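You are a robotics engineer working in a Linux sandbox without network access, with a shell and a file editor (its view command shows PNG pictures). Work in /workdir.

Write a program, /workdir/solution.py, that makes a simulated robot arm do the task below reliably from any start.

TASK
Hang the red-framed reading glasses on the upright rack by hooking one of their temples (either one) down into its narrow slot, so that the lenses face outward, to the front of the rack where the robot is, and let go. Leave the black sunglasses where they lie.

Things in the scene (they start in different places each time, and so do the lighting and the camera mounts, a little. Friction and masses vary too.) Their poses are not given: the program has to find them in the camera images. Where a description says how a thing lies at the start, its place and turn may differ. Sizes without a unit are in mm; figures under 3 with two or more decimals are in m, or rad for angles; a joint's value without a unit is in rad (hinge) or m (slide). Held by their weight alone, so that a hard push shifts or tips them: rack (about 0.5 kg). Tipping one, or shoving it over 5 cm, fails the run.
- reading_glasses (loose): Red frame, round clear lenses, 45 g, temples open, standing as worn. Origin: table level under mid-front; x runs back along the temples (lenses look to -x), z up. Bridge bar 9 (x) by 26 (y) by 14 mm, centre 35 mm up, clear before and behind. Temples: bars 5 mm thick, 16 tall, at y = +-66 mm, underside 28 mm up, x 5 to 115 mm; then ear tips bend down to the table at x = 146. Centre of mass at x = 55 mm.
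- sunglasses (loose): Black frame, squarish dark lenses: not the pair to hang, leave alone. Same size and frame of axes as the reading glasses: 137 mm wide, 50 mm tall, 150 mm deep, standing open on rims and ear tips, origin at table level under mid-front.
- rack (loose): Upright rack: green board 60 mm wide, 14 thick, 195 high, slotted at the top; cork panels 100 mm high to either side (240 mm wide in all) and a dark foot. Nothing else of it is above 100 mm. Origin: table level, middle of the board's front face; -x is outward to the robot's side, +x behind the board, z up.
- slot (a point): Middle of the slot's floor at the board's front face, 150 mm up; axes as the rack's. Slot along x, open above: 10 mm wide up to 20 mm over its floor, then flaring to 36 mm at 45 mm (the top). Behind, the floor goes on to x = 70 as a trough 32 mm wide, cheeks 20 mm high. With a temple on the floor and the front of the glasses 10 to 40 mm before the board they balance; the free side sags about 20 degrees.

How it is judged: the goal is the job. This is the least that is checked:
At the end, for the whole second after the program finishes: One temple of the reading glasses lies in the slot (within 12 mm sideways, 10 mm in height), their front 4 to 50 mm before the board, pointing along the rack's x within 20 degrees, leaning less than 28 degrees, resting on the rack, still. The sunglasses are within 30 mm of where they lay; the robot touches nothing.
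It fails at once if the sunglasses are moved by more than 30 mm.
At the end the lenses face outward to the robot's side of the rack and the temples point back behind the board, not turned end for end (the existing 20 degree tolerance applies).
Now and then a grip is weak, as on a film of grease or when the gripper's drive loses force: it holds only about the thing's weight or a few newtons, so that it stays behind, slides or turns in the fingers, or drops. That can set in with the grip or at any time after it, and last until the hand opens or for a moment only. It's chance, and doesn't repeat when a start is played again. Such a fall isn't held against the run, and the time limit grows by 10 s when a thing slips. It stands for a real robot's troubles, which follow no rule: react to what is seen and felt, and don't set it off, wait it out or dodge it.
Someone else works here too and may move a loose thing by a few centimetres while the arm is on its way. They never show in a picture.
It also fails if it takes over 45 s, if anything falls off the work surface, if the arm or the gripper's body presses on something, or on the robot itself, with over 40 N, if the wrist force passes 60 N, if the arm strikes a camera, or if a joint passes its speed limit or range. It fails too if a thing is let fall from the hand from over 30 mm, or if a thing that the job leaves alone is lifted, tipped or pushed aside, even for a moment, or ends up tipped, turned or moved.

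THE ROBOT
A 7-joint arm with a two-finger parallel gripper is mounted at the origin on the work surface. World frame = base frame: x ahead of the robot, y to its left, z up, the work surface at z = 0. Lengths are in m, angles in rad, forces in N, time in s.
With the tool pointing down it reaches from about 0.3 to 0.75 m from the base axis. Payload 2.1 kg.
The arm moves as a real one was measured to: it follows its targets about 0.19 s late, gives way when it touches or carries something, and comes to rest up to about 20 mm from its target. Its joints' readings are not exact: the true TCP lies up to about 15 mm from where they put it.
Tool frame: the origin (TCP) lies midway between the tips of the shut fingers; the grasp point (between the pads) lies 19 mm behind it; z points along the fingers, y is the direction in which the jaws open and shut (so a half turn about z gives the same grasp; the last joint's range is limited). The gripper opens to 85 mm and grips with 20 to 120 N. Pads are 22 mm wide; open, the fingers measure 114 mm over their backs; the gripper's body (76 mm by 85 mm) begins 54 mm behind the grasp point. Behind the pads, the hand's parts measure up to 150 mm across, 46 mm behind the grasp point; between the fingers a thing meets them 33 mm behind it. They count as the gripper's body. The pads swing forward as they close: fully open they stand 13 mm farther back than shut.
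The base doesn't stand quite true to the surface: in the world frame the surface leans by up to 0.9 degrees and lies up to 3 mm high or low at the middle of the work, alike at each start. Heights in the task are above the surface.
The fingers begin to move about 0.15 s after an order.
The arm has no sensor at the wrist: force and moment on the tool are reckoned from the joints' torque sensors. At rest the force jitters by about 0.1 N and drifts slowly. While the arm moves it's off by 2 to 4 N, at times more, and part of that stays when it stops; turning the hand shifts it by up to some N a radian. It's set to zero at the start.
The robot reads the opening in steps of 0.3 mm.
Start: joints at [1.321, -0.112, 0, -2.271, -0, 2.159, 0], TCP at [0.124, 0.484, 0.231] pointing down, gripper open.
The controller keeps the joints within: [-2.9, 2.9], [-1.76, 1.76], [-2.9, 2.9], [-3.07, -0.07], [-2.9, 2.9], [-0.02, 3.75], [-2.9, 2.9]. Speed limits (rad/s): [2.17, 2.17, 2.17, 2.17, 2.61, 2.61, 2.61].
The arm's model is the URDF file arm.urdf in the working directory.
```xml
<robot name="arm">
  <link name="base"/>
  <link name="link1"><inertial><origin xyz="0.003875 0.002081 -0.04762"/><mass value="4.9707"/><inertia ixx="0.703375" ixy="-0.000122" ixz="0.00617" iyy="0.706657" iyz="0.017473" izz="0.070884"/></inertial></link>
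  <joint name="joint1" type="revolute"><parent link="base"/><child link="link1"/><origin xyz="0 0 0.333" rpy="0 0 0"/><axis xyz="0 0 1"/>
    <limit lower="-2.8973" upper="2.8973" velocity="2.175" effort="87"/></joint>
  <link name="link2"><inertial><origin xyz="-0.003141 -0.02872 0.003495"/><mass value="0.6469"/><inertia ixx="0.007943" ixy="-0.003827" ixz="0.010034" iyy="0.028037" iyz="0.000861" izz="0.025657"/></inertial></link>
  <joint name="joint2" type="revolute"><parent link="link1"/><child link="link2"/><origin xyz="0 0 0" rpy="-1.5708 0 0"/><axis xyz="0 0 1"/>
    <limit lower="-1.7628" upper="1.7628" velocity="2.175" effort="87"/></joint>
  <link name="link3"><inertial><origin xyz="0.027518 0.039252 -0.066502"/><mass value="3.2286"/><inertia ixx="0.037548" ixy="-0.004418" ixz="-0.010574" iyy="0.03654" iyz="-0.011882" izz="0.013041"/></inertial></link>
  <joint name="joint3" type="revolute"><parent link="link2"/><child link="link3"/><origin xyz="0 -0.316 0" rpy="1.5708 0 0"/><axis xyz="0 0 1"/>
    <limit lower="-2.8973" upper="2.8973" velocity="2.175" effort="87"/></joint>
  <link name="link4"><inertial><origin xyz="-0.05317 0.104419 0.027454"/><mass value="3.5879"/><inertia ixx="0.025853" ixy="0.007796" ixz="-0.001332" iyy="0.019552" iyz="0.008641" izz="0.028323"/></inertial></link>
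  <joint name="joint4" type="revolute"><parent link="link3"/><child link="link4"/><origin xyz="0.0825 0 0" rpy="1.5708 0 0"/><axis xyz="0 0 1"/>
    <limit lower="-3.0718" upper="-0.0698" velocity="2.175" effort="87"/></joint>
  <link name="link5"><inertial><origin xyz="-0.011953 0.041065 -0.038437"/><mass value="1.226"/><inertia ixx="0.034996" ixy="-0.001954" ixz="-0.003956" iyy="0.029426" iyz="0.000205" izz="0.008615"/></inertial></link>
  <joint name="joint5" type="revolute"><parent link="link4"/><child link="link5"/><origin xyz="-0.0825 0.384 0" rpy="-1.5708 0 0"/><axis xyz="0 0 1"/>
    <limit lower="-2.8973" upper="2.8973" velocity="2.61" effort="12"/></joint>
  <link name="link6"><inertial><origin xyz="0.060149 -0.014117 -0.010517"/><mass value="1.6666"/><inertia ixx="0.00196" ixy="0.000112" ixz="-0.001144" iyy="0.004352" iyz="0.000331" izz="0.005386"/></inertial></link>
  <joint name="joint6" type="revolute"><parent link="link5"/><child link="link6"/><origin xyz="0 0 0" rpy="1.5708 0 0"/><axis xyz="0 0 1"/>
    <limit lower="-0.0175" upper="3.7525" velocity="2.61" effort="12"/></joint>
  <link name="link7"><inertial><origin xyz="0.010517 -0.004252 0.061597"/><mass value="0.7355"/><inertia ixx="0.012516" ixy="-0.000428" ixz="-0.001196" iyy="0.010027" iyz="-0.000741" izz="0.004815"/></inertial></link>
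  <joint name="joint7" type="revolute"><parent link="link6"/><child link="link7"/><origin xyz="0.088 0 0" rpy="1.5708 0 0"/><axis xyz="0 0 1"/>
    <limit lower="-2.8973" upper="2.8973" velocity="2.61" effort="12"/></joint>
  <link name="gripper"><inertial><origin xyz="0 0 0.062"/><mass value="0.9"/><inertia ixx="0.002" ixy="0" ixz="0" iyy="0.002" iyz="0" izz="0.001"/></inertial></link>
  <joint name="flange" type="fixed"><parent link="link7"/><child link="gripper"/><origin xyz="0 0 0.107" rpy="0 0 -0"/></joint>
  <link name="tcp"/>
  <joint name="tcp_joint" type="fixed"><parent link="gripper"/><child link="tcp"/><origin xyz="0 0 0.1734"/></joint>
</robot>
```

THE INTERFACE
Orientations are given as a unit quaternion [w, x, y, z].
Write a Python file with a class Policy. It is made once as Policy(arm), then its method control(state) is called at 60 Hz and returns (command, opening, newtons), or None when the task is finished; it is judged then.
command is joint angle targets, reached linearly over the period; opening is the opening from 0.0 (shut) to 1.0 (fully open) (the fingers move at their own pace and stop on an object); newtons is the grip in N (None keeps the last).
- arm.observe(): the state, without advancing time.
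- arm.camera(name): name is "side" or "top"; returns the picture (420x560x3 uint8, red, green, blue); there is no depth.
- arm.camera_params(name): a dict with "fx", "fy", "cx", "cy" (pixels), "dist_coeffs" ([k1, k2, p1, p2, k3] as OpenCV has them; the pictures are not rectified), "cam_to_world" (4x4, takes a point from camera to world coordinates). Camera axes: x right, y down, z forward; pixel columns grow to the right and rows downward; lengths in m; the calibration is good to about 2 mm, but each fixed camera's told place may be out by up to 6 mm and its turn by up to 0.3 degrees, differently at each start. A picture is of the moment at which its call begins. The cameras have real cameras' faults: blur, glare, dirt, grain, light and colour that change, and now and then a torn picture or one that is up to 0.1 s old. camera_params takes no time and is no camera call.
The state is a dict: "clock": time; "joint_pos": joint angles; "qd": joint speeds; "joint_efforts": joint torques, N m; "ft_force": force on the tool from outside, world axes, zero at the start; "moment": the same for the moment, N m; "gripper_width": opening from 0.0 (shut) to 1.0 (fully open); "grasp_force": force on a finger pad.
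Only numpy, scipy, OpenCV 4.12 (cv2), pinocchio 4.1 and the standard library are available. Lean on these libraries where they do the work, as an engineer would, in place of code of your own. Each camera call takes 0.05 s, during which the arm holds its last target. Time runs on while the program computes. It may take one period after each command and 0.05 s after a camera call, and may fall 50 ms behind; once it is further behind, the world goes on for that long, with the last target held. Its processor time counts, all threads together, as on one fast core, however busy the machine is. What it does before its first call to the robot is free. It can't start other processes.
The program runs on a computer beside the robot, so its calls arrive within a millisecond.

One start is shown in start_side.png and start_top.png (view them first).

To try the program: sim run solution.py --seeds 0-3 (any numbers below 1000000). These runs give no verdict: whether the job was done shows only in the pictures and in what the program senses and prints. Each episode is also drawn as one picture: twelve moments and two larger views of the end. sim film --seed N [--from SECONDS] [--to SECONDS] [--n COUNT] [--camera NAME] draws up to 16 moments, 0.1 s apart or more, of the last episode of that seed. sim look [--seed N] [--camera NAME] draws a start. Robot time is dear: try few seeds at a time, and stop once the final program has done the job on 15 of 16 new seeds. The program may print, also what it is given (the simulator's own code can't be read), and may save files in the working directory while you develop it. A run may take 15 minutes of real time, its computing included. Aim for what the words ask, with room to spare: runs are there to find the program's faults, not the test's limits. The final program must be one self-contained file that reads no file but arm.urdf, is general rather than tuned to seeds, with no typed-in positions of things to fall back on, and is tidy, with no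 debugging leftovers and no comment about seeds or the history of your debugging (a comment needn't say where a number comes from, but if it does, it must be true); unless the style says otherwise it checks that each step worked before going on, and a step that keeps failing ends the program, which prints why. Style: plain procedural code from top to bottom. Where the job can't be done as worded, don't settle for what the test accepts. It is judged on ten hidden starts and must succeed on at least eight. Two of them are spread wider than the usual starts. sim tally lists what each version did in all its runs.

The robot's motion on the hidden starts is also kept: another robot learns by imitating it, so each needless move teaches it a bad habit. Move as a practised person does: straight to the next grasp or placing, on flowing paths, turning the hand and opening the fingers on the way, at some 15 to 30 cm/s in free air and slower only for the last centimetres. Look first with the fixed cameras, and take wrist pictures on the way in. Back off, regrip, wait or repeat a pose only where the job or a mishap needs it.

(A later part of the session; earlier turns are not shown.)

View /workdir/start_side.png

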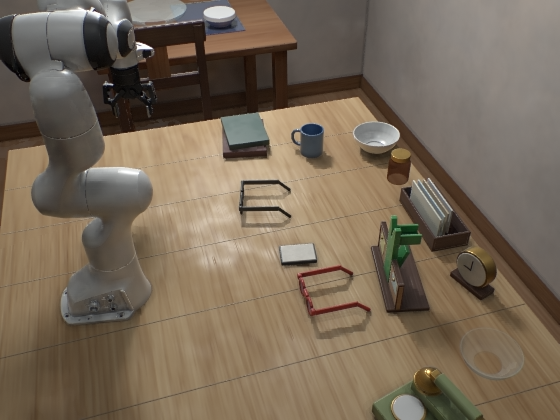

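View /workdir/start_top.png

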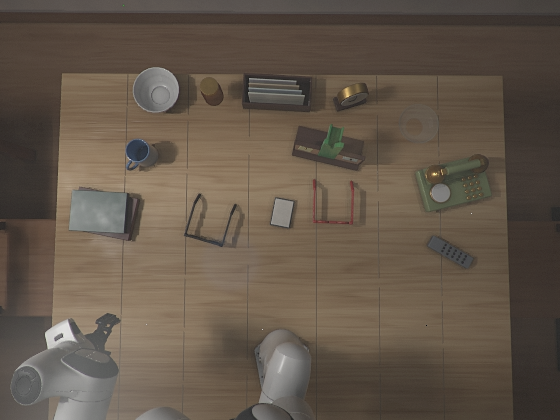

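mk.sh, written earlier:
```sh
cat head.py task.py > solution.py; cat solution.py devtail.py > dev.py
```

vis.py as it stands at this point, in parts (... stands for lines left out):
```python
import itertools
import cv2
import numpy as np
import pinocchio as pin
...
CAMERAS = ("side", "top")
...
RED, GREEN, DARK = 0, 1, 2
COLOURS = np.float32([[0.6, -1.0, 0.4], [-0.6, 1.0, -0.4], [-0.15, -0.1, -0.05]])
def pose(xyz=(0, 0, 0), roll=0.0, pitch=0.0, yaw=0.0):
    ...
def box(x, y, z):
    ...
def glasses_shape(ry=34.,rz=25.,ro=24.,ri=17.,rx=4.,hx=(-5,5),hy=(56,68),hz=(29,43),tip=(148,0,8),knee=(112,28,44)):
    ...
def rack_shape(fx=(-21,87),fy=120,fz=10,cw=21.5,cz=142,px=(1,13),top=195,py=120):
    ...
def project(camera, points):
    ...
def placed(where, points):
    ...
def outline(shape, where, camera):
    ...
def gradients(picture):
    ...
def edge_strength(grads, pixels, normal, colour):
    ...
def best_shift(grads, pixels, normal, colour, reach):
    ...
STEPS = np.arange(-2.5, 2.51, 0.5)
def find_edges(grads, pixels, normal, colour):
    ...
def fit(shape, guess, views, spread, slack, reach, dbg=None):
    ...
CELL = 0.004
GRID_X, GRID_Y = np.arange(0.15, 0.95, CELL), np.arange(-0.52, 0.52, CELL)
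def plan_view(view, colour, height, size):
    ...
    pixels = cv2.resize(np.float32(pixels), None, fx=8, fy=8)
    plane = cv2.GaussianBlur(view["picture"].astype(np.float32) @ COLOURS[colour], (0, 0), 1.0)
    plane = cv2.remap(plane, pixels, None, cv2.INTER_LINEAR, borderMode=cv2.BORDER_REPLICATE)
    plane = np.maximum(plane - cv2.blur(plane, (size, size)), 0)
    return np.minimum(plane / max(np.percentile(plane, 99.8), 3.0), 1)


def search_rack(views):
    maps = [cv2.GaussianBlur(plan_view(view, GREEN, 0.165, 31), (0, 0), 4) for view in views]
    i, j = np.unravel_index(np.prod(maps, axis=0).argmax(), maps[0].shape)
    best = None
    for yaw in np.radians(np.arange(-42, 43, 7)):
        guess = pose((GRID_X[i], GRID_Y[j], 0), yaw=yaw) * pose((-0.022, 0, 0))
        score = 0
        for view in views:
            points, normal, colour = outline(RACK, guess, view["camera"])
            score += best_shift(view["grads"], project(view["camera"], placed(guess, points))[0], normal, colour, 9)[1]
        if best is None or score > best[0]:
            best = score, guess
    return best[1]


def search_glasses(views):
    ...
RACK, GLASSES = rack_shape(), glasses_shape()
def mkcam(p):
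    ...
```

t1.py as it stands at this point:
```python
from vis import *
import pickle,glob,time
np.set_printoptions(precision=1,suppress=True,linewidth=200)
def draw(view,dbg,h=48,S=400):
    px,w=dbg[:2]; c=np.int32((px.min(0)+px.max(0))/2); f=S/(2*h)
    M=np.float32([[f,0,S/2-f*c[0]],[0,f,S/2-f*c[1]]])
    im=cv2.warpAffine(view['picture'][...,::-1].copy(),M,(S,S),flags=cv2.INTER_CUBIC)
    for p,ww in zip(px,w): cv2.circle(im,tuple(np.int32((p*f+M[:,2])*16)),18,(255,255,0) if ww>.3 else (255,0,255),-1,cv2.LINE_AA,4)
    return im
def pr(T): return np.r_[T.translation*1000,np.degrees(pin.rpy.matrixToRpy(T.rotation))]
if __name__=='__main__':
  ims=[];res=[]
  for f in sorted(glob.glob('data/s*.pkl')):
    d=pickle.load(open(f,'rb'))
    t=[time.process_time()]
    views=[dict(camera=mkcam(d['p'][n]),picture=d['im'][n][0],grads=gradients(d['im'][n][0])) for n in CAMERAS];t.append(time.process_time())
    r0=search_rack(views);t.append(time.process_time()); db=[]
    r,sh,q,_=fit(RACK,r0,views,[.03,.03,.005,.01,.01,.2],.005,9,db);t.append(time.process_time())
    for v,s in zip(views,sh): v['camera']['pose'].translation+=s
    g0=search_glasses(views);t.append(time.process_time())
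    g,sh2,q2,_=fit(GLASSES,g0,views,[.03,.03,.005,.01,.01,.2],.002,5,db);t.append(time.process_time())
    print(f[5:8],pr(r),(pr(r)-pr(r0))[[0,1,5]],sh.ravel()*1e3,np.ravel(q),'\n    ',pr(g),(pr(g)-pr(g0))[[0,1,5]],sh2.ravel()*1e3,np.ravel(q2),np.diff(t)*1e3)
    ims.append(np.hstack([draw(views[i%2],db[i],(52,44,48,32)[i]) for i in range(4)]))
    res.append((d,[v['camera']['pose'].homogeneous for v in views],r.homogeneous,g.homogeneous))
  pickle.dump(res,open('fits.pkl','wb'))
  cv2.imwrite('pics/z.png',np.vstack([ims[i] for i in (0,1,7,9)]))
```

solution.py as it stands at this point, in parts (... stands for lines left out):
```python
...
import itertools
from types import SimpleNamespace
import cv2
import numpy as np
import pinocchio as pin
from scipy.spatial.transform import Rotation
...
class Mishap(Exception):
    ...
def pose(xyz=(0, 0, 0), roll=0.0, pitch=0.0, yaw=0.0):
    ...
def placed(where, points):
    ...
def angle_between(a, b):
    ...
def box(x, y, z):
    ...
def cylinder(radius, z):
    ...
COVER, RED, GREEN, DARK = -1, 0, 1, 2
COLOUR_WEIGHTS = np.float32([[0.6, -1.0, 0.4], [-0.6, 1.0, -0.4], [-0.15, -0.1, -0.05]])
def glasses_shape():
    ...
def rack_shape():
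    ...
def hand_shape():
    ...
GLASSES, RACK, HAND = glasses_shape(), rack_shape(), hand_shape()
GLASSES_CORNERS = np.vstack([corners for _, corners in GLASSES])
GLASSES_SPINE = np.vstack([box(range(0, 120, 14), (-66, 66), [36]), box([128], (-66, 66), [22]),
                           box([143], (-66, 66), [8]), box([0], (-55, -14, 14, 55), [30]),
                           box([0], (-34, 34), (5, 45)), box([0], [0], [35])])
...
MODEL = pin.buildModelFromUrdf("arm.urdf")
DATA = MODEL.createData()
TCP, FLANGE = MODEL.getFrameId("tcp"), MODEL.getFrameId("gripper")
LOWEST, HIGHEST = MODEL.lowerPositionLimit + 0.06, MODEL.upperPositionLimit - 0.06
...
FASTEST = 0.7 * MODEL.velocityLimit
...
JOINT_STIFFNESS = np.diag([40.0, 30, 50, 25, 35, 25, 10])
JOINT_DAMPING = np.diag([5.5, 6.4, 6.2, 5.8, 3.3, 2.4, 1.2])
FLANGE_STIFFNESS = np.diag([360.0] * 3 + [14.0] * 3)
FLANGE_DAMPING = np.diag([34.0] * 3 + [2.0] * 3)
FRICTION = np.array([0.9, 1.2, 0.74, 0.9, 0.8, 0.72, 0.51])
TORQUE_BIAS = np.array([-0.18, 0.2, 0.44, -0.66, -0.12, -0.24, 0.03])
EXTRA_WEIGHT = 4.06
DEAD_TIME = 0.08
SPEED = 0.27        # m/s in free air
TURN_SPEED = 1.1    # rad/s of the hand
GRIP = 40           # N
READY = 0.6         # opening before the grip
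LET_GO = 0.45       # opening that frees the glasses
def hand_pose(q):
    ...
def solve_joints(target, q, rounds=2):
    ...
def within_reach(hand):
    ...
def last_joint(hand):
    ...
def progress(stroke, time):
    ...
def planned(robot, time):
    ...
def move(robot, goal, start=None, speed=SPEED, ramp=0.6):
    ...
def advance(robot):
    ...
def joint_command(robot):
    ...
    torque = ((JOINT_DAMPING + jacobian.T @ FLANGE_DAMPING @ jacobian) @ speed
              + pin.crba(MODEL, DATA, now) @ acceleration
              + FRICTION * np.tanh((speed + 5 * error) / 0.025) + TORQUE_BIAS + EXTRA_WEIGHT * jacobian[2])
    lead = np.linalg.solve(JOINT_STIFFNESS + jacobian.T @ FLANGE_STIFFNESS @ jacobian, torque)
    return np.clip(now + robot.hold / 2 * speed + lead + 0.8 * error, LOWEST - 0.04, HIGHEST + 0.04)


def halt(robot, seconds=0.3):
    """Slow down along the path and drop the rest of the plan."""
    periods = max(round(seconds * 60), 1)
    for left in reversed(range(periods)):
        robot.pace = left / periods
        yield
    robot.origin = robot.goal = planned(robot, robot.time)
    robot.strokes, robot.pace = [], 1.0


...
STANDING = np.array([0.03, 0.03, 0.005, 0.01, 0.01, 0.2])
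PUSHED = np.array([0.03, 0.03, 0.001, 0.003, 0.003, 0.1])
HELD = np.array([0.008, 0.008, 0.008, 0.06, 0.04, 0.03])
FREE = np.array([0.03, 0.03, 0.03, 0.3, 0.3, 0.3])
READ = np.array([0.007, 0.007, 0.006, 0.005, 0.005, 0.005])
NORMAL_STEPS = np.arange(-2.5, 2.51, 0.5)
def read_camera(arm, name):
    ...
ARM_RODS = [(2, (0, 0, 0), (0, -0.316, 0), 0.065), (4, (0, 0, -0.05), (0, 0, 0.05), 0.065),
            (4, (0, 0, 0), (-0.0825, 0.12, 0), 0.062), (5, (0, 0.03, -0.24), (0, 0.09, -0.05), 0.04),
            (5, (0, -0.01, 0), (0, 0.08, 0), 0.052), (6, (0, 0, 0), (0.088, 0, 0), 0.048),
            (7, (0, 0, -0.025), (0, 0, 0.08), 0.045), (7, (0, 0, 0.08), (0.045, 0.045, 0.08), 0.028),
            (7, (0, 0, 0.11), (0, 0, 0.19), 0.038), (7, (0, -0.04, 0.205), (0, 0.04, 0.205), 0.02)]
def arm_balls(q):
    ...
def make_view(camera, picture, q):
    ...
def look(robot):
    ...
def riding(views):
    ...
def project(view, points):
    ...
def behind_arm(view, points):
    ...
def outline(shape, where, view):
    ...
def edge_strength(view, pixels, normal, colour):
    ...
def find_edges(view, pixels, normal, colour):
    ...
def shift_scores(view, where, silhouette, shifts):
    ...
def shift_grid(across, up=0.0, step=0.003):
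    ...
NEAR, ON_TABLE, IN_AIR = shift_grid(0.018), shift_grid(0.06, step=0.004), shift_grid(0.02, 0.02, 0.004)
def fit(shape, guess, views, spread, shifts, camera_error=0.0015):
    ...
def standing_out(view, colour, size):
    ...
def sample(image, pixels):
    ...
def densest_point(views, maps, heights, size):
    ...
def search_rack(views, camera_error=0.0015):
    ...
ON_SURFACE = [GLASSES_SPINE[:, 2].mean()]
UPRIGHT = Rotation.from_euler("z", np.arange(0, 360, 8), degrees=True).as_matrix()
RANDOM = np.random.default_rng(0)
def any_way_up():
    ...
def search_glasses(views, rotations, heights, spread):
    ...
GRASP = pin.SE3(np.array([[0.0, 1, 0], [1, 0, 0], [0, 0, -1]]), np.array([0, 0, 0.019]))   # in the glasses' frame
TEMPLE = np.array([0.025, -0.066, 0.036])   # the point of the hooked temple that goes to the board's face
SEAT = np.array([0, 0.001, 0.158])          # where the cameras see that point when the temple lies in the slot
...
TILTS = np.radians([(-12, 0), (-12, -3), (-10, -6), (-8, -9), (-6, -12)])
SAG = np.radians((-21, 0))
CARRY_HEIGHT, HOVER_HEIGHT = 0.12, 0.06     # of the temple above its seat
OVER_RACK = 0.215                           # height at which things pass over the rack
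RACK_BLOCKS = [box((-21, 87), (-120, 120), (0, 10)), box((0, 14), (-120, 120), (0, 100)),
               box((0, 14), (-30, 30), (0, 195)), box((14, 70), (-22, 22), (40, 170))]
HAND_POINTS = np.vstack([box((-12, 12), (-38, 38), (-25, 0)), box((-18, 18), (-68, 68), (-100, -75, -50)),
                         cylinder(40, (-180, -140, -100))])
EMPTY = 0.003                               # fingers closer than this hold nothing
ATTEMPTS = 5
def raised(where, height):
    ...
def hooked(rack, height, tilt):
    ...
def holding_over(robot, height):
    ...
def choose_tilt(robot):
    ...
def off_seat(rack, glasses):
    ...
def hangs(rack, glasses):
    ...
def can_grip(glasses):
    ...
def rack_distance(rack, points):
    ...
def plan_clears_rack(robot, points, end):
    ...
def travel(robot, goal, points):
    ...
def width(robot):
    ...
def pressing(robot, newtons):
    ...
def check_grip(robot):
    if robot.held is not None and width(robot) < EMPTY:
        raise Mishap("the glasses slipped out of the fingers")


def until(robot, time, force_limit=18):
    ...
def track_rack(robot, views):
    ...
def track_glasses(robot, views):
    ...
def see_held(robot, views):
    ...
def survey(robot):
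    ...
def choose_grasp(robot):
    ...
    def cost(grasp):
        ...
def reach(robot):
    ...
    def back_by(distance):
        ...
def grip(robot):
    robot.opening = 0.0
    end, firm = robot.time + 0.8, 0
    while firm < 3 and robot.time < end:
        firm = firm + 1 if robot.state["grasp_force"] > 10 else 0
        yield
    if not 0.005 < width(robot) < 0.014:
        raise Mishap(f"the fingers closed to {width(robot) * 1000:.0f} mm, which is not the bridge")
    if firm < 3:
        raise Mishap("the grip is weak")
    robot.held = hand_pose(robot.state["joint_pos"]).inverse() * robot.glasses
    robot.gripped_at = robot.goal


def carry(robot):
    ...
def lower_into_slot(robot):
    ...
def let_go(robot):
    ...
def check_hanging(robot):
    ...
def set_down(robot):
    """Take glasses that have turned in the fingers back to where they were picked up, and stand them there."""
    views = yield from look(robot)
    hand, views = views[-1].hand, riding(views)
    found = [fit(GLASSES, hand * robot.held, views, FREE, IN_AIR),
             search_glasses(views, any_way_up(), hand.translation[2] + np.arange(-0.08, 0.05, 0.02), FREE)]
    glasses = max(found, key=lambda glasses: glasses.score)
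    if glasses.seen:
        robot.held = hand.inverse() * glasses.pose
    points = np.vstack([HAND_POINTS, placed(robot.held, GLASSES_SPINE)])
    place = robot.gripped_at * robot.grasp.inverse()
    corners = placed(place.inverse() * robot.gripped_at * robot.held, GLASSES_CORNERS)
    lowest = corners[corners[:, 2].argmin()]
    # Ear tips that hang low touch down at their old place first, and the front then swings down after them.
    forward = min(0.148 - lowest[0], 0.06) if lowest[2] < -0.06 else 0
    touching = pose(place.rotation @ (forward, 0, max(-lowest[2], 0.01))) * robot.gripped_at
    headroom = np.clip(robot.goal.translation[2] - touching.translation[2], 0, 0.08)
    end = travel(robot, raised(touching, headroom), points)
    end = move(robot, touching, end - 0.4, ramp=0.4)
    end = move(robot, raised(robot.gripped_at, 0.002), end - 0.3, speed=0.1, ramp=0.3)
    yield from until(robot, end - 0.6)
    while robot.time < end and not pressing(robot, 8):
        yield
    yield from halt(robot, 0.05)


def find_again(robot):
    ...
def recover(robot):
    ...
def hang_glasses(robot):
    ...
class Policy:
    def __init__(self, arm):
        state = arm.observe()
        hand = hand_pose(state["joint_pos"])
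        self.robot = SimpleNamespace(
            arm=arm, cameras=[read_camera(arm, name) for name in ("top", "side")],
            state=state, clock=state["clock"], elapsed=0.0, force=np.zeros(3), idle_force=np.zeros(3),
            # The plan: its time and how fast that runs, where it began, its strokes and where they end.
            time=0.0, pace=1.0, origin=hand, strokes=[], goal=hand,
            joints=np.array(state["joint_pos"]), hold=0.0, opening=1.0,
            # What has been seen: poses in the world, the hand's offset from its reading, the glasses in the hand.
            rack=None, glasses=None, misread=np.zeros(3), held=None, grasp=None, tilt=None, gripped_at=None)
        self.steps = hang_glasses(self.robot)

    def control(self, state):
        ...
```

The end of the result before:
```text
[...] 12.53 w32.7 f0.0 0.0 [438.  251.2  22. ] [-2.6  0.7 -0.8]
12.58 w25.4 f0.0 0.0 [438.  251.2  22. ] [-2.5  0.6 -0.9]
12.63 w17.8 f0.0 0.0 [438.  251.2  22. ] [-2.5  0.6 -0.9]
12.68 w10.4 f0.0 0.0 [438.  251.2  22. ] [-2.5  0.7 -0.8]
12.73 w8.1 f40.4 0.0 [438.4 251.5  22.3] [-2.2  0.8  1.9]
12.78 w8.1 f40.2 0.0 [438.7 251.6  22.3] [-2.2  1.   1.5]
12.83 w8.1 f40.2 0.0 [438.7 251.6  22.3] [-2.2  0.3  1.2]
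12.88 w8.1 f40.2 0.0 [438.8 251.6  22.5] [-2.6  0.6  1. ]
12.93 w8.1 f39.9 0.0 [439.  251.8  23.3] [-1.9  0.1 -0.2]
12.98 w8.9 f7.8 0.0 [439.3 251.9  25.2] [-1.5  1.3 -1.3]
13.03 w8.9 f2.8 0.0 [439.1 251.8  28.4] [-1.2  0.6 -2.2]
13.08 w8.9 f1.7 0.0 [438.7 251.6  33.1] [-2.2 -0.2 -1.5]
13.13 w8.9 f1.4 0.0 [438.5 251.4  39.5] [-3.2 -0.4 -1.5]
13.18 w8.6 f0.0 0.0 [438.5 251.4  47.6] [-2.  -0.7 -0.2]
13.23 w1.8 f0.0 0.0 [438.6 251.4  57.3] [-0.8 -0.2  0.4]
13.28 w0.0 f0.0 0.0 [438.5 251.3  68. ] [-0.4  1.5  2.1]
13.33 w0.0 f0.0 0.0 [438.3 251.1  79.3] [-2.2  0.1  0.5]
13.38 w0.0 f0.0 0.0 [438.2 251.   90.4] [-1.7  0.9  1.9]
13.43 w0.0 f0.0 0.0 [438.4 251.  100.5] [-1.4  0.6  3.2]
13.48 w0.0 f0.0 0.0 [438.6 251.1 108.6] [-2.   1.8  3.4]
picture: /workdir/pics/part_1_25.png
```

```bash
cd /workdir; python3 - <<'E'
def rep(s,a,b):
    assert a in s,a
    return s.replace(a,b)
s=open('task.py').read()
s=rep(s,'''    if robot.held is not None and width(robot) < EMPTY:
        raise Mishap("the glasses slipped out of the fingers")
''','''    if robot.held is None:
        return
    if width(robot) < EMPTY:
        raise Mishap("the glasses slipped out of the fingers")
    if width(robot) > robot.gripped_width + 0.003:
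        raise Mishap("the glasses have tipped in the fingers")
''')
s=rep(s,"    robot.gripped_at = robot.goal\n","    robot.gripped_at, robot.gripped_width = robot.goal, width(robot)\n")
s=rep(s,'''    hand, views = views[-1].hand, riding(views)
''','''    hand, views = views[-1].hand, riding(views)
    if np.all(np.abs(off_seat(robot.rack, hand * robot.held)) < (0.016, 0.006, 0.012)):
        return
''')
s=rep(s,'''    """Take glasses that have turned in the fingers back to where they were picked up, and stand them there."""''','''    """Stand the glasses where they were picked up, unless their temple is already down in the slot."""''')
s=rep(s,'''    points = np.vstack([HAND_POINTS, placed(robot.held, GLASSES_SPINE)])
''','''    robot.gripped_width = np.inf    # they may tip on from here
    points = np.vstack([HAND_POINTS, placed(robot.held, GLASSES_SPINE)])
''')
s=rep(s,"held=None, grasp=None, tilt=None, gripped_at=None)","held=None,\n            grasp=None, tilt=None, gripped_at=None, gripped_width=None)")
open('task.py','w').write(s)
s=open('head.py').read()
s=rep(s,"seconds=0.3):","seconds=0.25):")
open('head.py','w').write(s)
E
sh mk.sh; sed -n '88,$p' solution.py | head -c 29000
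```

```text


GLASSES, RACK, HAND = glasses_shape(), rack_shape(), hand_shape()
GLASSES_CORNERS = np.vstack([corners for _, corners in GLASSES])
GLASSES_SPINE = np.vstack([box(range(0, 120, 14), (-66, 66), [36]), box([128], (-66, 66), [22]),
                           box([143], (-66, 66), [8]), box([0], (-55, -14, 14, 55), [30]),
                           box([0], (-34, 34), (5, 45)), box([0], [0], [35])])

# ------------------------------------------------------------------------------------------------------- arm

MODEL = pin.buildModelFromUrdf("arm.urdf")
DATA = MODEL.createData()
TCP, FLANGE = MODEL.getFrameId("tcp"), MODEL.getFrameId("gripper")
LOWEST, HIGHEST = MODEL.lowerPositionLimit + 0.06, MODEL.upperPositionLimit - 0.06
HIGHEST[3] = -0.62  # the elbow stays bent
FASTEST = 0.7 * MODEL.velocityLimit

# The arm's response, fitted to recorded motions: springs and dampers at the joints and at the flange, dry friction,
# a standing load, and a dead time.
JOINT_STIFFNESS = np.diag([40.0, 30, 50, 25, 35, 25, 10])
JOINT_DAMPING = np.diag([5.5, 6.4, 6.2, 5.8, 3.3, 2.4, 1.2])
FLANGE_STIFFNESS = np.diag([360.0] * 3 + [14.0] * 3)
FLANGE_DAMPING = np.diag([34.0] * 3 + [2.0] * 3)
FRICTION = np.array([0.9, 1.2, 0.74, 0.9, 0.8, 0.72, 0.51])
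TORQUE_BIAS = np.array([-0.18, 0.2, 0.44, -0.66, -0.12, -0.24, 0.03])
EXTRA_WEIGHT = 4.06
DEAD_TIME = 0.08

SPEED = 0.27        # m/s in free air
TURN_SPEED = 1.1    # rad/s of the hand
GRIP = 40           # N
READY = 0.6         # opening before the grip
LET_GO = 0.45       # opening that frees the glasses


def hand_pose(q):
    pin.framesForwardKinematics(MODEL, DATA, q)
    return DATA.oMf[TCP].copy()


def solve_joints(target, q, rounds=2):
    """Joint angles near q for a pose of the hand, keeping the upper arm and the forearm untwisted."""
    untwist = np.diag([0, 0, 4e-4, 0, 5e-5, 0, 0])
    for _ in range(rounds):
        at = hand_pose(q)
        error = np.concatenate([target.translation - at.translation, pin.log3(target.rotation @ at.rotation.T)])
        jacobian = pin.computeFrameJacobian(MODEL, DATA, q, TCP, pin.LOCAL_WORLD_ALIGNED)
        step = np.linalg.solve(jacobian.T @ jacobian + untwist + 1e-4 * np.eye(7), jacobian.T @ error - untwist @ q)
        q = np.clip(q + np.clip(step, -0.3, 0.3), LOWEST, HIGHEST)
    return q


def within_reach(hand):
    """Whether the wrist is near enough to the shoulder for the elbow to stay well bent."""
    wrist = placed(hand, np.array([0, 0, -0.2804])) - (0, 0, 0.333)
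    inward = wrist - (wrist @ hand.rotation[:, 2]) * hand.rotation[:, 2]
    return np.linalg.norm(wrist - 0.088 * inward / np.linalg.norm(inward)) < 0.69


def last_joint(hand):
    """About where the last joint stands when the hand, pointing down, has this pose."""
    angle = np.arctan2(*hand.translation[1::-1]) - np.arctan2(*hand.rotation[1::-1, 0])
    return (angle + np.pi) % (2 * np.pi) - np.pi


def progress(stroke, time):
    """Share of a stroke done: it speeds up smoothly, runs evenly and slows down smoothly."""
    ramp, share = stroke.ramp, 0.0
    for sign, since in ((1, time - stroke.start), (-1, time - stroke.start - stroke.duration + ramp)):
        u = min(max(since / ramp, 0.0), 1.0)
        share += sign * (ramp * (u ** 3 - u ** 4 / 2) + max(since - ramp, 0.0))
    return share / (stroke.duration - ramp)


def planned(robot, time):
    """The hand's planned pose. Strokes add up, so those that overlap in time make one flowing path."""
    rotation, position = robot.origin.rotation, robot.origin.translation
    for stroke in robot.strokes:
        share = progress(stroke, time)
        rotation = pin.exp3(share * stroke.turn) @ rotation
        position = position + share * stroke.shift + 4 * share * (1 - share) * stroke.bow
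    return pin.SE3(rotation, position)


def move(robot, goal, start=None, speed=SPEED, ramp=0.6):
    """Add a stroke that takes the plan on to a goal, and return the time at which it ends."""
    start = robot.time if start is None else max(start, robot.time)
    before = robot.goal
    shift = goal.translation - before.translation
    turn = pin.log3(goal.rotation @ before.rotation.T)
    swing = np.arctan2(*goal.translation[1::-1]) - np.arctan2(*before.translation[1::-1])
    if abs(last_joint(before) + swing - turn[2] - last_joint(goal)) > np.pi:
        turn *= 1 - 2 * np.pi / np.linalg.norm(turn)
    middle = (before.translation + shift / 2) * (1, 1, 0)
    clear = min(0.36, np.hypot(*before.translation[:2]), np.hypot(*goal.translation[:2]))
    bow = middle * max(clear / np.linalg.norm(middle) - 1, 0)
    even = max(np.linalg.norm(shift) / speed, np.linalg.norm(turn) / TURN_SPEED, abs(swing - turn[2]) / 1.5)
    duration = max(even, ramp) + ramp
    robot.strokes.append(SimpleNamespace(start=start, duration=duration, ramp=ramp, shift=shift, turn=turn, bow=bow))
    robot.goal = goal
    return start + duration


def advance(robot):
    """Read the arm afresh, since pictures and computing take time, and move the plan's time on."""
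    state = robot.state = robot.arm.observe()
    robot.elapsed, robot.clock = min(state["clock"] - robot.clock, 0.1), state["clock"]
    robot.force += min(robot.elapsed / 0.05, 1) * (state["ft_force"] - robot.force)
    robot.idle_force += robot.elapsed / 1.5 * (state["ft_force"] - robot.idle_force)
    robot.time += robot.pace * robot.elapsed
    while robot.strokes and robot.strokes[0].start + robot.strokes[0].duration < robot.time - DEAD_TIME:
        done = robot.strokes.pop(0)
        robot.origin = pin.SE3(pin.exp3(done.turn) @ robot.origin.rotation, robot.origin.translation + done.shift)


def joint_command(robot):
    """Joint targets that keep the arm on the plan in spite of its lag, softness and friction."""
    due, now, soon = (solve_joints(planned(robot, robot.time + k * DEAD_TIME * robot.pace), robot.joints)
                      for k in (-1, 0, 1))
    now = robot.joints = np.clip(now, robot.joints - FASTEST * robot.elapsed, robot.joints + FASTEST * robot.elapsed)
    due, soon = (np.clip(q, now - FASTEST * DEAD_TIME, now + FASTEST * DEAD_TIME) for q in (due, soon))
    speed, acceleration = (soon - due) / (2 * DEAD_TIME), (soon - 2 * now + due) / DEAD_TIME ** 2
    error = np.clip(due - robot.state["joint_pos"], -0.03, 0.03)
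    jacobian = pin.computeFrameJacobian(MODEL, DATA, now, FLANGE, pin.LOCAL_WORLD_ALIGNED)
    torque = ((JOINT_DAMPING + jacobian.T @ FLANGE_DAMPING @ jacobian) @ speed
              + pin.crba(MODEL, DATA, now) @ acceleration
              + FRICTION * np.tanh((speed + 5 * error) / 0.025) + TORQUE_BIAS + EXTRA_WEIGHT * jacobian[2])
    lead = np.linalg.solve(JOINT_STIFFNESS + jacobian.T @ FLANGE_STIFFNESS @ jacobian, torque)
    return np.clip(now + robot.hold / 2 * speed + lead + 0.8 * error, LOWEST - 0.04, HIGHEST + 0.04)


def halt(robot, seconds=0.25):
    """Slow down along the path and drop the rest of the plan."""
    periods = max(round(seconds * 60), 1)
    for left in reversed(range(periods)):
        robot.pace = left / periods
        yield
    robot.origin = robot.goal = planned(robot, robot.time)
    robot.strokes, robot.pace = [], 1.0


# ---------------------------------------------------------------------------------------------------- vision

# How far a pose may be from its guess: x, y, z (m) and turns about them (rad).
STANDING = np.array([0.03, 0.03, 0.005, 0.01, 0.01, 0.2])
PUSHED = np.array([0.03, 0.03, 0.001, 0.003, 0.003, 0.1])
HELD = np.array([0.008, 0.008, 0.008, 0.06, 0.04, 0.03])
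FREE = np.array([0.03, 0.03, 0.03, 0.3, 0.3, 0.3])
READ = np.array([0.007, 0.007, 0.006, 0.005, 0.005, 0.005])
NORMAL_STEPS = np.arange(-2.5, 2.51, 0.5)


def read_camera(arm, name):
    told = arm.camera_params(name)
    return SimpleNamespace(name=name, pose=pin.SE3(np.array(told["cam_to_world"], float)),
                           matrix=np.array([[told["fx"], 0, told["cx"]], [0, told["fy"], told["cy"]], [0, 0, 1.0]]),
                           distortion=np.array(told["dist_coeffs"], float))


# Rods that stand for the arm where it may block a view: joint frame, the two ends in it, radius.
ARM_RODS = [(2, (0, 0, 0), (0, -0.316, 0), 0.065), (4, (0, 0, -0.05), (0, 0, 0.05), 0.065),
            (4, (0, 0, 0), (-0.0825, 0.12, 0), 0.062), (5, (0, 0.03, -0.24), (0, 0.09, -0.05), 0.04),
            (5, (0, -0.01, 0), (0, 0.08, 0), 0.052), (6, (0, 0, 0), (0.088, 0, 0), 0.048),
            (7, (0, 0, -0.025), (0, 0, 0.08), 0.045), (7, (0, 0, 0.08), (0.045, 0.045, 0.08), 0.028),
            (7, (0, 0, 0.11), (0, 0, 0.19), 0.038), (7, (0, -0.04, 0.205), (0, 0.04, 0.205), 0.02)]


def arm_balls(q):
    pin.forwardKinematics(MODEL, DATA, q)
    return np.vstack([np.column_stack([placed(DATA.oMi[joint], np.linspace(a, b, 6)), np.full(6, radius)])
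                      for joint, a, b, radius in ARM_RODS])


def make_view(camera, picture, q):
    """A picture as colour planes and their gradients, with the camera and the arm as they were at its moment."""
    planes = cv2.split(cv2.transform(cv2.GaussianBlur(picture.astype(np.float32), (5, 5), 0.6), COLOUR_WEIGHTS))
    slopes = [cv2.merge([cv2.Scharr(p, -1, 1, 0, scale=1 / 32), cv2.Scharr(p, -1, 0, 1, scale=1 / 32)])
              for p in planes]
    noise = [max(1.5 * np.median(np.abs(slope[::6, ::6])), 0.5) for slope in slopes]
    return SimpleNamespace(**vars(camera), planes=planes, slopes=slopes, noise=noise,
                           hand=hand_pose(q), balls=arm_balls(q))


def look(robot):
    """Take a picture with each camera, with a fresh joint target before each so that the arm keeps moving."""
    views = []
    for camera in robot.cameras:
        robot.hold = 0.05
        yield
        q = robot.arm.observe()["joint_pos"]
        views.append(make_view(camera, robot.arm.camera(camera.name), q))
    robot.hold = 0.0
    return views


def riding(views):
    """The views shifted as if the hand had stood still where it was in the last one."""
    shifted = []
    for view in views:
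        motion = views[-1].hand * view.hand.inverse()
        balls = np.column_stack([placed(motion, view.balls[:, :3]), view.balls[:, 3]])
        shifted.append(SimpleNamespace(**{**vars(view), "pose": motion * view.pose, "balls": balls}))
    return shifted


def project(view, points):
    """Pixels of world points, and the pixels' derivatives by the points."""
    inverse = view.pose.inverse()
    pixels, jacobian = cv2.projectPoints(points, pin.log3(inverse.rotation), inverse.translation,
                                         view.matrix, view.distortion)
    return pixels[:, 0], jacobian[:, 3:6].reshape(-1, 2, 3) @ inverse.rotation


def behind_arm(view, points):
    rays, centres = points - view.pose.translation, view.balls[:, :3] - view.pose.translation
    distance = np.linalg.norm(rays, axis=1, keepdims=True)
    along = rays / distance @ centres.T
    return np.any((np.sum(centres ** 2, axis=1) - along ** 2 < view.balls[:, 3] ** 2) & (along < distance), axis=1)


def outline(shape, where, view):
    """The visible silhouette of a shape: points in its own frame, their outward normals in the picture, colours."""
    corners = np.vstack([part for _, part in shape])
    pixels = project(view, placed(where, corners))[0]
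    first = np.cumsum([0] + [len(part) for _, part in shape])
    hulls = [a + cv2.convexHull(np.float32(pixels[a:b]), returnPoints=False).ravel() for a, b in zip(first, first[1:])]
    sides = [len(hull) for hull in hulls]
    tail, head = np.concatenate(hulls), np.concatenate([np.append(hull[1:], hull[0]) for hull in hulls])
    colour = np.repeat([colour for colour, _ in shape], sides)
    along = pixels[head] - pixels[tail]
    length = np.linalg.norm(along, axis=1)
    normal = along[:, ::-1] * (1, -1) / length[:, None]
    count = np.round(length / 1.8).astype(int) * (colour != COVER)
    edge = np.repeat(np.arange(len(count)), count)
    share = ((np.arange(len(edge)) - (np.cumsum(count) - count)[edge] + 0.5) / count[edge])[:, None]
    points = corners[tail[edge]] * (1 - share) + corners[head[edge]] * share
    free = np.ones(len(edge), bool) if shape is HAND else ~behind_arm(view, placed(where, points))
    for gap in (0.3, 1.5):
        beside = pixels[tail[edge]] + share * along[edge] + gap * normal[edge]
        outside = beside @ normal.T - np.sum(pixels[tail] * normal, axis=1)
        free &= np.maximum.reduceat(outside, np.cumsum(sides) - sides, axis=1).min(axis=1) > 0
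    return points[free], normal[edge][free], colour[edge][free]


def edge_strength(view, pixels, normal, colour):
    """How steeply each point's colour falls off outward, at several pixels for each (points x tries x 2)."""
    strength = np.zeros(pixels.shape[:2], np.float32)
    for c in np.unique(colour):
        mine = colour == c
        slope = cv2.remap(view.slopes[c], np.float32(pixels[mine]), None, cv2.INTER_LINEAR)
        strength[mine] = -(slope[..., 0] * normal[mine, :1] + slope[..., 1] * normal[mine, 1:])
    return strength


def find_edges(view, pixels, normal, colour):
    """Distance along each normal to the nearest strong edge, and how far that edge is trusted (0 to 1)."""
    strength = edge_strength(view, pixels[:, None] + NORMAL_STEPS[:, None] * normal[:, None], normal, colour)
    best = np.argmax(strength * np.exp(-0.5 * (NORMAL_STEPS / 2.5) ** 2), axis=1)
    peak = np.clip(best, 1, len(NORMAL_STEPS) - 2)
    before, at, after = (strength[np.arange(len(peak)), peak + k] for k in (-1, 0, 1))
    bend = before - 2 * at + after
    offset = NORMAL_STEPS[peak] + 0.5 * np.clip(0.5 * (before - after) / np.minimum(bend, -1e-6), -1, 1)
    trust = np.where((best == peak) & (bend < 0), at, 0)
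    for c in np.unique(colour):
        trust[colour == c] /= max(np.percentile(trust[colour == c], 70), 4 * view.noise[c])
    return offset, np.clip(trust, 0, 1)


def shift_scores(view, where, silhouette, shifts):
    """How well an outline lies on the picture's edges after each of some shifts in space."""
    points, normal, colour = (column[::2] for column in silhouette)
    pixels, by_point = project(view, placed(where, points))
    moved = np.float32(pixels)[:, None] + np.float32(shifts @ by_point.mean(axis=0).T)
    strength = edge_strength(view, moved, normal, colour)
    return np.sum(np.sign(strength) * np.sqrt(np.abs(strength)), axis=0)


def shift_grid(across, up=0.0, step=0.003):
    axes = [np.arange(-round(reach / step), round(reach / step) + 1) * step for reach in (across, across, up)]
    return np.stack(np.meshgrid(*axes), -1).reshape(-1, 3)


NEAR, ON_TABLE, IN_AIR = shift_grid(0.018), shift_grid(0.06, step=0.004), shift_grid(0.02, 0.02, 0.004)


def fit(shape, guess, views, spread, shifts, camera_error=0.0015):
    """Fit a shape's pose to the edges in some views: first by trying shifts, then by robust least squares.

    Each camera's place may give by about camera_error. The result has the pose, the cameras' corrections, the share
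    of the visible outline that lies on edges, whether that is enough for a shape that was expected about there,
    and a score by which fits to the same views can be compared.
    """
    prior = 1 / np.concatenate([spread, np.full(3 * len(views), camera_error)]) ** 2
    state = np.zeros(len(prior))
    silhouettes = [outline(shape, guess, view) for view in views]
    scores = [shift_scores(view, guess, s, shifts) if len(s[0]) > 20 else np.zeros(len(shifts))
              for view, s in zip(views, silhouettes)]
    state[:3] = shifts[np.argmax(sum(scores))]
    if camera_error > 0.003:
        state[6:] = np.concatenate([state[:3] - shifts[score.argmax()] for score in scores])
    for step in range(8):
        where = pin.SE3(pin.exp3(state[3:6]) @ guess.rotation, guess.translation + state[:3])
        if step in (0, 4):
            silhouettes = [outline(shape, where, view) for view in views]
        hessian, gradient, hits, score = np.diag(prior), -prior * state, [], 0.0
        for i, (view, (points, normal, colour)) in enumerate(zip(views, silhouettes)):
            if len(points) <= 20:
                continue
            camera = slice(6 + 3 * i, 9 + 3 * i)
            pixels, by_point = project(view, placed(where, points) - state[camera])
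            offset, trust = find_edges(view, pixels, normal, colour)
            weight = trust ** 2 / (1 + (offset / (2.0 if step < 4 else 0.7)) ** 2)
            pull = np.einsum("ni,nij->nj", normal, by_point)
            rows = np.zeros((len(points), len(prior)))
            rows[:, :3], rows[:, 3:6], rows[:, camera] = pull, np.cross(points @ where.rotation.T, pull), -pull
            hessian += rows.T @ (rows * weight[:, None])
            gradient += rows.T @ (weight * offset)
            hits.append((trust > 0.4) & (np.abs(offset) < 1))
            if step == 7:
                score += shift_scores(view, where, (points, normal, colour), -state[None, camera])[0]
        state += np.linalg.solve(hessian, gradient)
    share = sum(map(np.sum, hits)) / max(sum(map(len, hits)), 60)
    seen = share >= 0.5 or any(np.sum(hit) >= 0.72 * max(len(hit), 80) for hit in hits)
    return SimpleNamespace(pose=where, corrections=state[6:].reshape(-1, 3), share=share, seen=seen, score=score)


def standing_out(view, colour, size):
    """Where a colour stands out from its surroundings in patches less than size pixels wide (0 to 1)."""
    plane = cv2.GaussianBlur(view.planes[colour], (0, 0), 1.0)
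    plane = np.maximum(plane, np.median(plane[::4, ::4]))
    plane = cv2.morphologyEx(plane, cv2.MORPH_TOPHAT, np.ones((size, size), np.uint8))
    floor, full = np.percentile(plane[::2, ::2], (90, 99.9))
    return np.clip((plane - floor) / max(full - floor, 3.0), 0, 1).astype(np.float32) ** 2


def sample(image, pixels):
    return cv2.remap(image, np.float32(pixels), None, cv2.INTER_LINEAR)


def densest_point(views, maps, heights, size):
    """The point over the table around which, within size metres, all the views' maps are strongest."""
    grid = np.stack(np.meshgrid(np.arange(0.15, 0.92, 0.01), np.arange(-0.55, 0.56, 0.01), heights), -1)
    points, density = grid.reshape(-1, 3), 1.0
    for view, image in zip(views, maps):
        local = placed(view.pose.inverse(), points)
        pixels = (local / local[:, 2:] @ view.matrix.T)[:, :2].reshape(len(grid), -1, 2)
        width = int(size * view.matrix[0, 0] / local[:, 2].mean()) | 1
        spread = sample(cv2.blur(cv2.blur(image, (width, width)), (width, width)), pixels).ravel()
        density = density * (spread + 0.05 * spread.max())
    return points[density.argmax()]


def search_rack(views, camera_error=0.0015):
    top = densest_point(views, [standing_out(view, GREEN, 31) for view in views], [0.16], 0.04)
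    guesses = [pose(top * (1, 1, 0), yaw=yaw) * pose((-0.022, 0, 0)) for yaw in np.radians(np.arange(-42, 43, 7))]
    shifts = shift_grid(0.028, step=0.004)
    guess = max(guesses, key=lambda g: sum(shift_scores(view, g, outline(RACK, g, view), shifts).max()
                                           for view in views))
    return fit(RACK, guess, views, STANDING, shift_grid(0.033), camera_error)


ON_SURFACE = [GLASSES_SPINE[:, 2].mean()]
UPRIGHT = Rotation.from_euler("z", np.arange(0, 360, 8), degrees=True).as_matrix()
RANDOM = np.random.default_rng(0)


def any_way_up():
    return np.concatenate([UPRIGHT, Rotation.random(1500, RANDOM).as_matrix()])


def search_glasses(views, rotations, heights, spread):
    """Find the glasses among some rotations, with their middle at about one of some heights."""
    maps = [standing_out(view, RED, 11) for view in views]
    centre = densest_point(views, maps, heights, 0.13)
    middle = GLASSES_SPINE.mean(axis=0)
    spines = (GLASSES_SPINE - middle) @ rotations.transpose(0, 2, 1)
    shifts = shift_grid(0.1, 0.1, 0.0125) if len(heights) > 1 else shift_grid(0.08, step=0.008)
    shifts = shifts[np.linalg.norm(shifts, axis=1) < 0.11]
    scores = np.zeros((len(rotations), len(shifts)), np.float32)
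    for view, image in zip(views, maps):
        # Score every rotation at 21 by 21 picture shifts, 3 pixels apart; each shift in space is one of those.
        pixel, by_point = (a[0] for a in project(view, centre[None]))
        zoom = 3 / (0.012 * np.linalg.norm(by_point[0]))
        patch = cv2.warpAffine(image, np.column_stack([zoom * np.eye(2), 60 - zoom * pixel]), (121, 121))
        patch = np.sqrt(cv2.GaussianBlur(patch, (0, 0), 2.0))
        windows = np.lib.stride_tricks.sliding_window_view(patch, (61, 61))[:, :, ::3, ::3].reshape(61, 61, -1)
        at = np.clip(np.int32(zoom * spines @ by_point.T + 30.5), 0, 60)
        by_cell = sum(windows[point[:, 1], point[:, 0]] for point in at.transpose(1, 0, 2))
        cells = np.clip(np.int32(zoom * shifts @ by_point.T / 3 + 10.5), 0, 20)
        scores += by_cell[:, cells[:, 1] * 21 + cells[:, 0]]
    fits = []
    for i in np.argsort(-scores.max(axis=1))[:12 if len(heights) > 1 else 2]:
        guess = pin.SE3(rotations[i], centre + shifts[scores[i].argmax()] - rotations[i] @ middle)
        fits.append(fit(GLASSES, guess, views, spread, NEAR))
    fits = sorted(fits, key=lambda found: found.score)[-3 if len(heights) > 1 else -1:]
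    return max((fit(GLASSES, found.pose, views, spread, NEAR) for found in fits), key=lambda found: found.score)


# ------------------------------------------------------------------------------------------------------- job

GRASP = pin.SE3(np.array([[0.0, 1, 0], [1, 0, 0], [0, 0, -1]]), np.array([0, 0, 0.019]))   # in the glasses' frame
TEMPLE = np.array([0.025, -0.066, 0.036])   # the point of the hooked temple that goes to the board's face
SEAT = np.array([0, 0.001, 0.158])          # where the cameras see that point when the temple lies in the slot
# Roll and pitch of the glasses as they go in. The roll is the way they will sag and also keeps the wrist out of the
# top view; the later tilts give the arm more reach.
TILTS = np.radians([(-12, 0), (-12, -3), (-10, -6), (-8, -9), (-6, -12)])
SAG = np.radians((-21, 0))
CARRY_HEIGHT, HOVER_HEIGHT = 0.12, 0.06     # of the temple above its seat
OVER_RACK = 0.215                           # height at which things pass over the rack
RACK_BLOCKS = [box((-21, 87), (-120, 120), (0, 10)), box((0, 14), (-120, 120), (0, 100)),
               box((0, 14), (-30, 30), (0, 195)), box((14, 70), (-22, 22), (40, 170))]
HAND_POINTS = np.vstack([box((-12, 12), (-38, 38), (-25, 0)), box((-18, 18), (-68, 68), (-100, -75, -50)),
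                         cylinder(40, (-180, -140, -100))])
EMPTY = 0.003                               # fingers closer than this hold nothing
ATTEMPTS = 5


def raised(where, height):
    return pose((0, 0, height)) * where


def hooked(rack, height, tilt):
    """Pose of the glasses with their temple at a height above its seat."""
    return rack * pose(SEAT + (0, 0, height), *tilt) * pose(-TEMPLE)


def holding_over(robot, height):
    """Pose of the hand that holds the temple at a height above its seat."""
    return hooked(robot.rack, height, robot.tilt) * robot.held.inverse()


def choose_tilt(robot):
    reachable = (tilt for tilt in TILTS if within_reach(hooked(robot.rack, CARRY_HEIGHT, tilt) * robot.held.inverse()))
    return next(reachable, TILTS[-1])


def off_seat(rack, glasses):
    """How far the temple is from its seat, along the rack's axes."""
    return placed(rack.inverse() * glasses, TEMPLE) - SEAT


def hangs(rack, glasses):
    """Whether the temple lies in the slot where the glasses balance, the lenses to the front."""
    roll, pitch, yaw = np.degrees(np.abs(pin.rpy.matrixToRpy((rack.inverse() * glasses).rotation)))
    return np.all(np.abs(off_seat(rack, glasses)) < (0.016, 0.006, 0.007)) and roll < 27 and max(pitch, yaw) < 15


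def can_grip(glasses):
    return glasses.rotation[2, 2] > np.cos(np.radians(45))


def rack_distance(rack, points):
    """Least distance to the rack of those points that are not above it."""
    local = placed(rack.inverse(), points)
    local = local[local[:, 2] < OVER_RACK]
    return min(np.linalg.norm(local - np.clip(local, block[0], block[-1]), axis=1).min(initial=1.0)
               for block in RACK_BLOCKS)


def plan_clears_rack(robot, points, end):
    """Whether some points of the hand's frame keep a margin from the rack, which may be less near the plan's ends."""
    path = [planned(robot, time) for time in np.linspace(robot.time, end, 30)]
    gaps = np.array([rack_distance(robot.rack, placed(hand, points)) for hand in path])
    places = np.array([hand.translation for hand in path])
    near_ends = [0.8 * gaps[i] + 0.08 * np.linalg.norm(places - places[i], axis=1) for i in (0, -1)]
    return np.all(gaps >= np.minimum(np.min(near_ends, axis=0), 0.035))


def travel(robot, goal, points):
    """Plan a way to a goal: straight if some points of the hand's frame clear the rack, else over the top of it."""
    strokes, before = list(robot.strokes), robot.goal
    end = move(robot, goal)
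    if plan_clears_rack(robot, points, end):
        return end
    robot.strokes, robot.goal = strokes, before
    rise = max(OVER_RACK + 0.015 - placed(before, points)[:, 2].min(), 0)
    end = move(robot, raised(before, rise), ramp=0.4) if rise else robot.time
    end = move(robot, raised(goal, robot.goal.translation[2] - goal.translation[2]), end - 0.3)
    return move(robot, goal, end - 0.4)


def width(robot):
    return robot.state["gripper_width"] * 0.085


def pressing(robot, newtons):
    return np.linalg.norm(robot.force - robot.idle_force) > newtons


def check_grip(robot):
    if robot.held is None:
        return
    if width(robot) < EMPTY:
        raise Mishap("the glasses slipped out of the fingers")
    if width(robot) > robot.gripped_width + 0.003:
        raise Mishap("the glasses have tipped in the fingers")


def until(robot, time, force_limit=18):
    """Follow the plan up to a time, watching the grip and the force on the hand."""
    while robot.time < time:
        check_grip(robot)
        if pressing(robot, force_limit):
            yield from halt(robot, 0.05)
            raise Mishap("the hand ran into something")
        yield


def track_rack(robot, views):
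    """Update the rack's pose. Returns whether it was seen."""
    rack = fit(RACK, robot.rack, views, PUSHED, ON_TABLE)
    if rack.seen:
        robot.rack = rack.pose
    return rack.seen


def track_glasses(robot, views):
    """Update the pose of the glasses where they lie. Returns whether they were seen."""
    glasses = fit(GLASSES, robot.glasses, views, PUSHED, ON_TABLE)
    if glasses.seen:
        robot.glasses = glasses.pose
    return glasses.seen


def see_held(robot, views):
    """How the glasses sit in the hand, or None if they are not seen about where they were in it."""
    glasses = fit(GLASSES, views[-1].hand * robot.held, riding(views), HELD, IN_AIR)
    return views[-1].hand.inverse() * glasses.pose if glasses.seen else None


def survey(robot):
    """Find the rack and the glasses, and bring the two cameras into agreement on the rack."""
    for enough in np.linspace(0.7, 0.45, ATTEMPTS):
        views = yield from look(robot)
        rack = search_rack(views, camera_error=0.005)
        if rack.share < enough:
            continue
        for view, correction in zip(views, rack.corrections):
            view.pose = pose(correction) * view.pose
        glasses = search_glasses(views, UPRIGHT, ON_SURFACE, STANDING)
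        if glasses.share >= enough:
            robot.rack, robot.glasses = rack.pose, glasses.pose
            for camera, view in zip(robot.cameras, views):
                camera.pose = view.pose
            return
    raise Mishap("the rack or the red glasses can't be made out")


def choose_grasp(robot):
    """Of the two ways round to grip the bridge, the one with less turning that the last joint can reach."""
    def cost(grasp):
        at_ends = [abs(last_joint(where * grasp)) for where in (robot.glasses, hooked(robot.rack, 0, TILTS[0]))]
        return angle_between(robot.goal, robot.glasses * grasp) + 100 * max(max(at_ends) - 2.7, 0)
    return min((GRASP, GRASP * pose(yaw=np.pi)), key=cost)


def reach(robot):
    """Bring the open fingers around the bridge, looking again at the glasses, and at the hand, on the way."""
    def back_by(distance):
        return pose(-robot.misread) * robot.glasses * raised(robot.grasp, distance)

    robot.opening, robot.grasp, end = READY, choose_grasp(robot), robot.time
    aside = (robot.goal.inverse() * back_by(0)).translation
    if np.linalg.norm(aside[:2]) > 0.015 or angle_between(robot.goal, back_by(0)) > 0.3:
        if aside[2] < 0.04:
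            end = move(robot, robot.goal * pose((0, 0, aside[2] - 0.05)), ramp=0.35)
            yield from until(robot, end - 0.2)
        end = travel(robot, back_by(0.09), HAND_POINTS)
    if end - robot.time > 1.5:
        yield from until(robot, end - 1.0)
        views = yield from look(robot)
        track_glasses(robot, views)
        track_rack(robot, views)
        mov
```

```bash
cd /workdir; python3 - <<'E'
import pickle,glob,cv2,numpy as np
n=0;bad=[]
def bands(a,b):
    a,b=[cv2.cvtColor(x,cv2.COLOR_RGB2GRAY).astype(np.float32) for x in(a,b)]
    return np.array([cv2.phaseCorrelate(a[r:r+40,400:].copy(),b[r:r+40,400:].copy(),cv2.createHanningWindow((160,40),cv2.CV_32F))[0] for r in range(60,340,40)])
for f in glob.glob('data/r_*'):
    V=pickle.load(open(f,'rb'))['views']
    for i in range(2,len(V)):
        s=bands(V[i%2][4],V[i][4]);n+=1
        if (np.abs(s[:,0])>.8).sum()>=2: bad.append((f,i,s[:,0].round(1)))
print(n,len(bad));[print(b) for b in bad[:20]]
E
```

```text
536 5
('data/r_4475_425.pkl', 25, array([-12. ,  -1. ,  -0. ,   0.1,   0.1,   0. ,   0.4]))
('data/r_4413_469.pkl', 3, array([-6. , -1.6, -0.1, -0.2, -0.1, -0.1, -0. ]))
('data/r_4413_469.pkl', 9, array([ 0.4, 18.6,  1.3, -0. ,  0.1, -0. ,  0.1]))
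('data/r_4413_469.pkl', 11, array([-1.5,  1.5, -0.4, -0. , -0.1, -0. , -0. ]))
('data/r_4413_469.pkl', 13, array([14.7, 13.8, -0. ,  0. , -0.1, -0. ,  0.1]))
```

```bash
cd /workdir; python3 - <<'E'
def rep(s,a,b):
    assert a in s,a
    return s.replace(a,b)
s=open('head.py').read()
s=rep(s,"q, rounds=2):","q):");s=rep(s,"range(rounds)","range(2)")
s=rep(s,"""> np.pi:
        turn *= 1 - 2 * np.pi / np.linalg.norm(turn)
""","""> np.pi:
        turn *= 1 - 2 * np.pi / np.linalg.norm(turn)    # the other way round, within the last joint's range
    # A straight line that would pass close to the arm's base is bowed outward.
""")
s=rep(s,"def search_rack(views, camera_error=0.0015):\n",'def search_rack(views):\n    """Find the rack, allowing for the full error of the cameras\' told places."""\n')
s=rep(s,"shift_grid(0.033), camera_error)","shift_grid(0.033), camera_error=0.005)")
s=rep(s,"    if camera_error > 0.003:\n","    if camera_error > 0.003:    # cameras that may disagree by whole pixels each start from their own best shift\n")
s=rep(s,'''def sample(image, pixels):
    return cv2.remap(image, np.float32(pixels), None, cv2.INTER_LINEAR)


''','')
s=rep(s,'''        width = int(size * view.matrix[0, 0] / local[:, 2].mean()) | 1
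        spread = sample(cv2.blur(cv2.blur(image, (width, width)), (width, width)), pixels).ravel()
        density = density * (spread + 0.05 * spread.max())
''','''        window = (int(size * view.matrix[0, 0] / local[:, 2].mean()) | 1,) * 2
        around = cv2.remap(cv2.blur(cv2.blur(image, window), window), np.float32(pixels), None, cv2.INTER_LINEAR)
        density = density * (around.ravel() + 0.05 * around.max())
''')
s=rep(s,"NEAR, ON_TABLE, IN_AIR =","# Shifts that are tried before a fit.\nNEAR, ON_TABLE, IN_AIR =")
s=rep(s,"def shift_grid(","def shift_grid(")
open('head.py','w').write(s)
s=open('task.py').read()
s=rep(s,"search_rack(views, camera_error=0.005)","search_rack(views)")
open('task.py','w').write(s)
E
sh mk.sh; awk 'length>120' solution.py; sim run solution.py --seeds 1000-1007 | cut -c1-200
```

```text
seed 1000: ran (12.41 s, 0.11 s of it while the program computed)
  peaks (forces smoothed over 0.04 s; joint_speed as a share of its limit): {'wrist_N': 2.66, 'joint_speed': 0.39}; upsets: ['rack was moved 30 mm at 7.7 s']
  printed:
    The glasses hang in the slot.
seed 1001: ran (10.94 s, 0.16 s of it while the program computed)
  peaks (forces smoothed over 0.04 s; joint_speed as a share of its limit): {'wrist_N': 2.62, 'joint_speed': 0.34}; upsets: ['rack was moved 31 mm at 6.5 s']
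  printed:
    The glasses hang in the slot.
seed 1002: ran (11.61 s, 0.11 s of it while the program computed)
  peaks (forces smoothed over 0.04 s; joint_speed as a share of its limit): {'wrist_N': 2.76, 'joint_speed': 0.43}
  printed:
    The glasses hang in the slot.
seed 1003: ran (10.07 s, 0.12 s of it while the program computed)
  peaks (forces smoothed over 0.04 s; joint_speed as a share of its limit): {'wrist_N': 2.84, 'joint_speed': 0.35}; upsets: ['rack was moved 34 mm at 5.6 s']
  printed:
    The glasses hang in the slot.
seed 1004: ran (12.7 s, 0.22 s of it while the program computed)
  peaks (forces smoothed over 0.04 s; joint_speed as a share of its limit): {'wrist_N': 8.59, 'joint_speed': 0.51}; upsets: ['rack was moved 32 mm at 8.7 s']
  printed:
    At 3.7 s the glasses slipped out of the fingers.
    The glasses hang in the slot.
seed 1005: ran (8.9 s, 0.13 s of it while the program computed)
  peaks (forces smoothed over 0.04 s; joint_speed as a share of its limit): {'wrist_N': 2.39, 'joint_speed': 0.31}
  printed:
    The glasses hang in the slot.
seed 1006: ran (12.65 s, 0.08 s of it while the program computed)
  peaks (forces smoothed over 0.04 s; joint_speed as a share of its limit): {'wrist_N': 2.31, 'joint_speed': 0.34}; upsets: ['rack was moved 27 mm at 8.2 s']
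  printed:
    The glasses hang in the slot.
seed 1007: ran (11.5 s, 0.13 s of it while the program computed)
  peaks (forces smoothed over 0.04 s; joint_speed as a share of its limit): {'wrist_N': 2.82, 'joint_speed': 0.34}; upsets: ['rack was moved 19 mm at 6.9 s']
  printed:
    The glasses hang in the slot.
seed 1000 drawn, picture: /workdir/pics/film_49_1000.png
seed 1001 drawn, picture: /workdir/pics/film_49_1001.png
seed 1002 drawn, picture: /workdir/pics/film_49_1002.png
seed 1003 drawn, picture: /workdir/pics/film_49_1003.png
seed 1004 drawn, picture: /workdir/pics/film_49_1004.png
seed 1005 drawn, picture: /workdir/pics/film_49_1005.png
seed 1006 drawn, picture: /workdir/pics/film_49_1006.png
seed 1007 drawn, picture: /workdir/pics/film_49_1007.png
8 run
```

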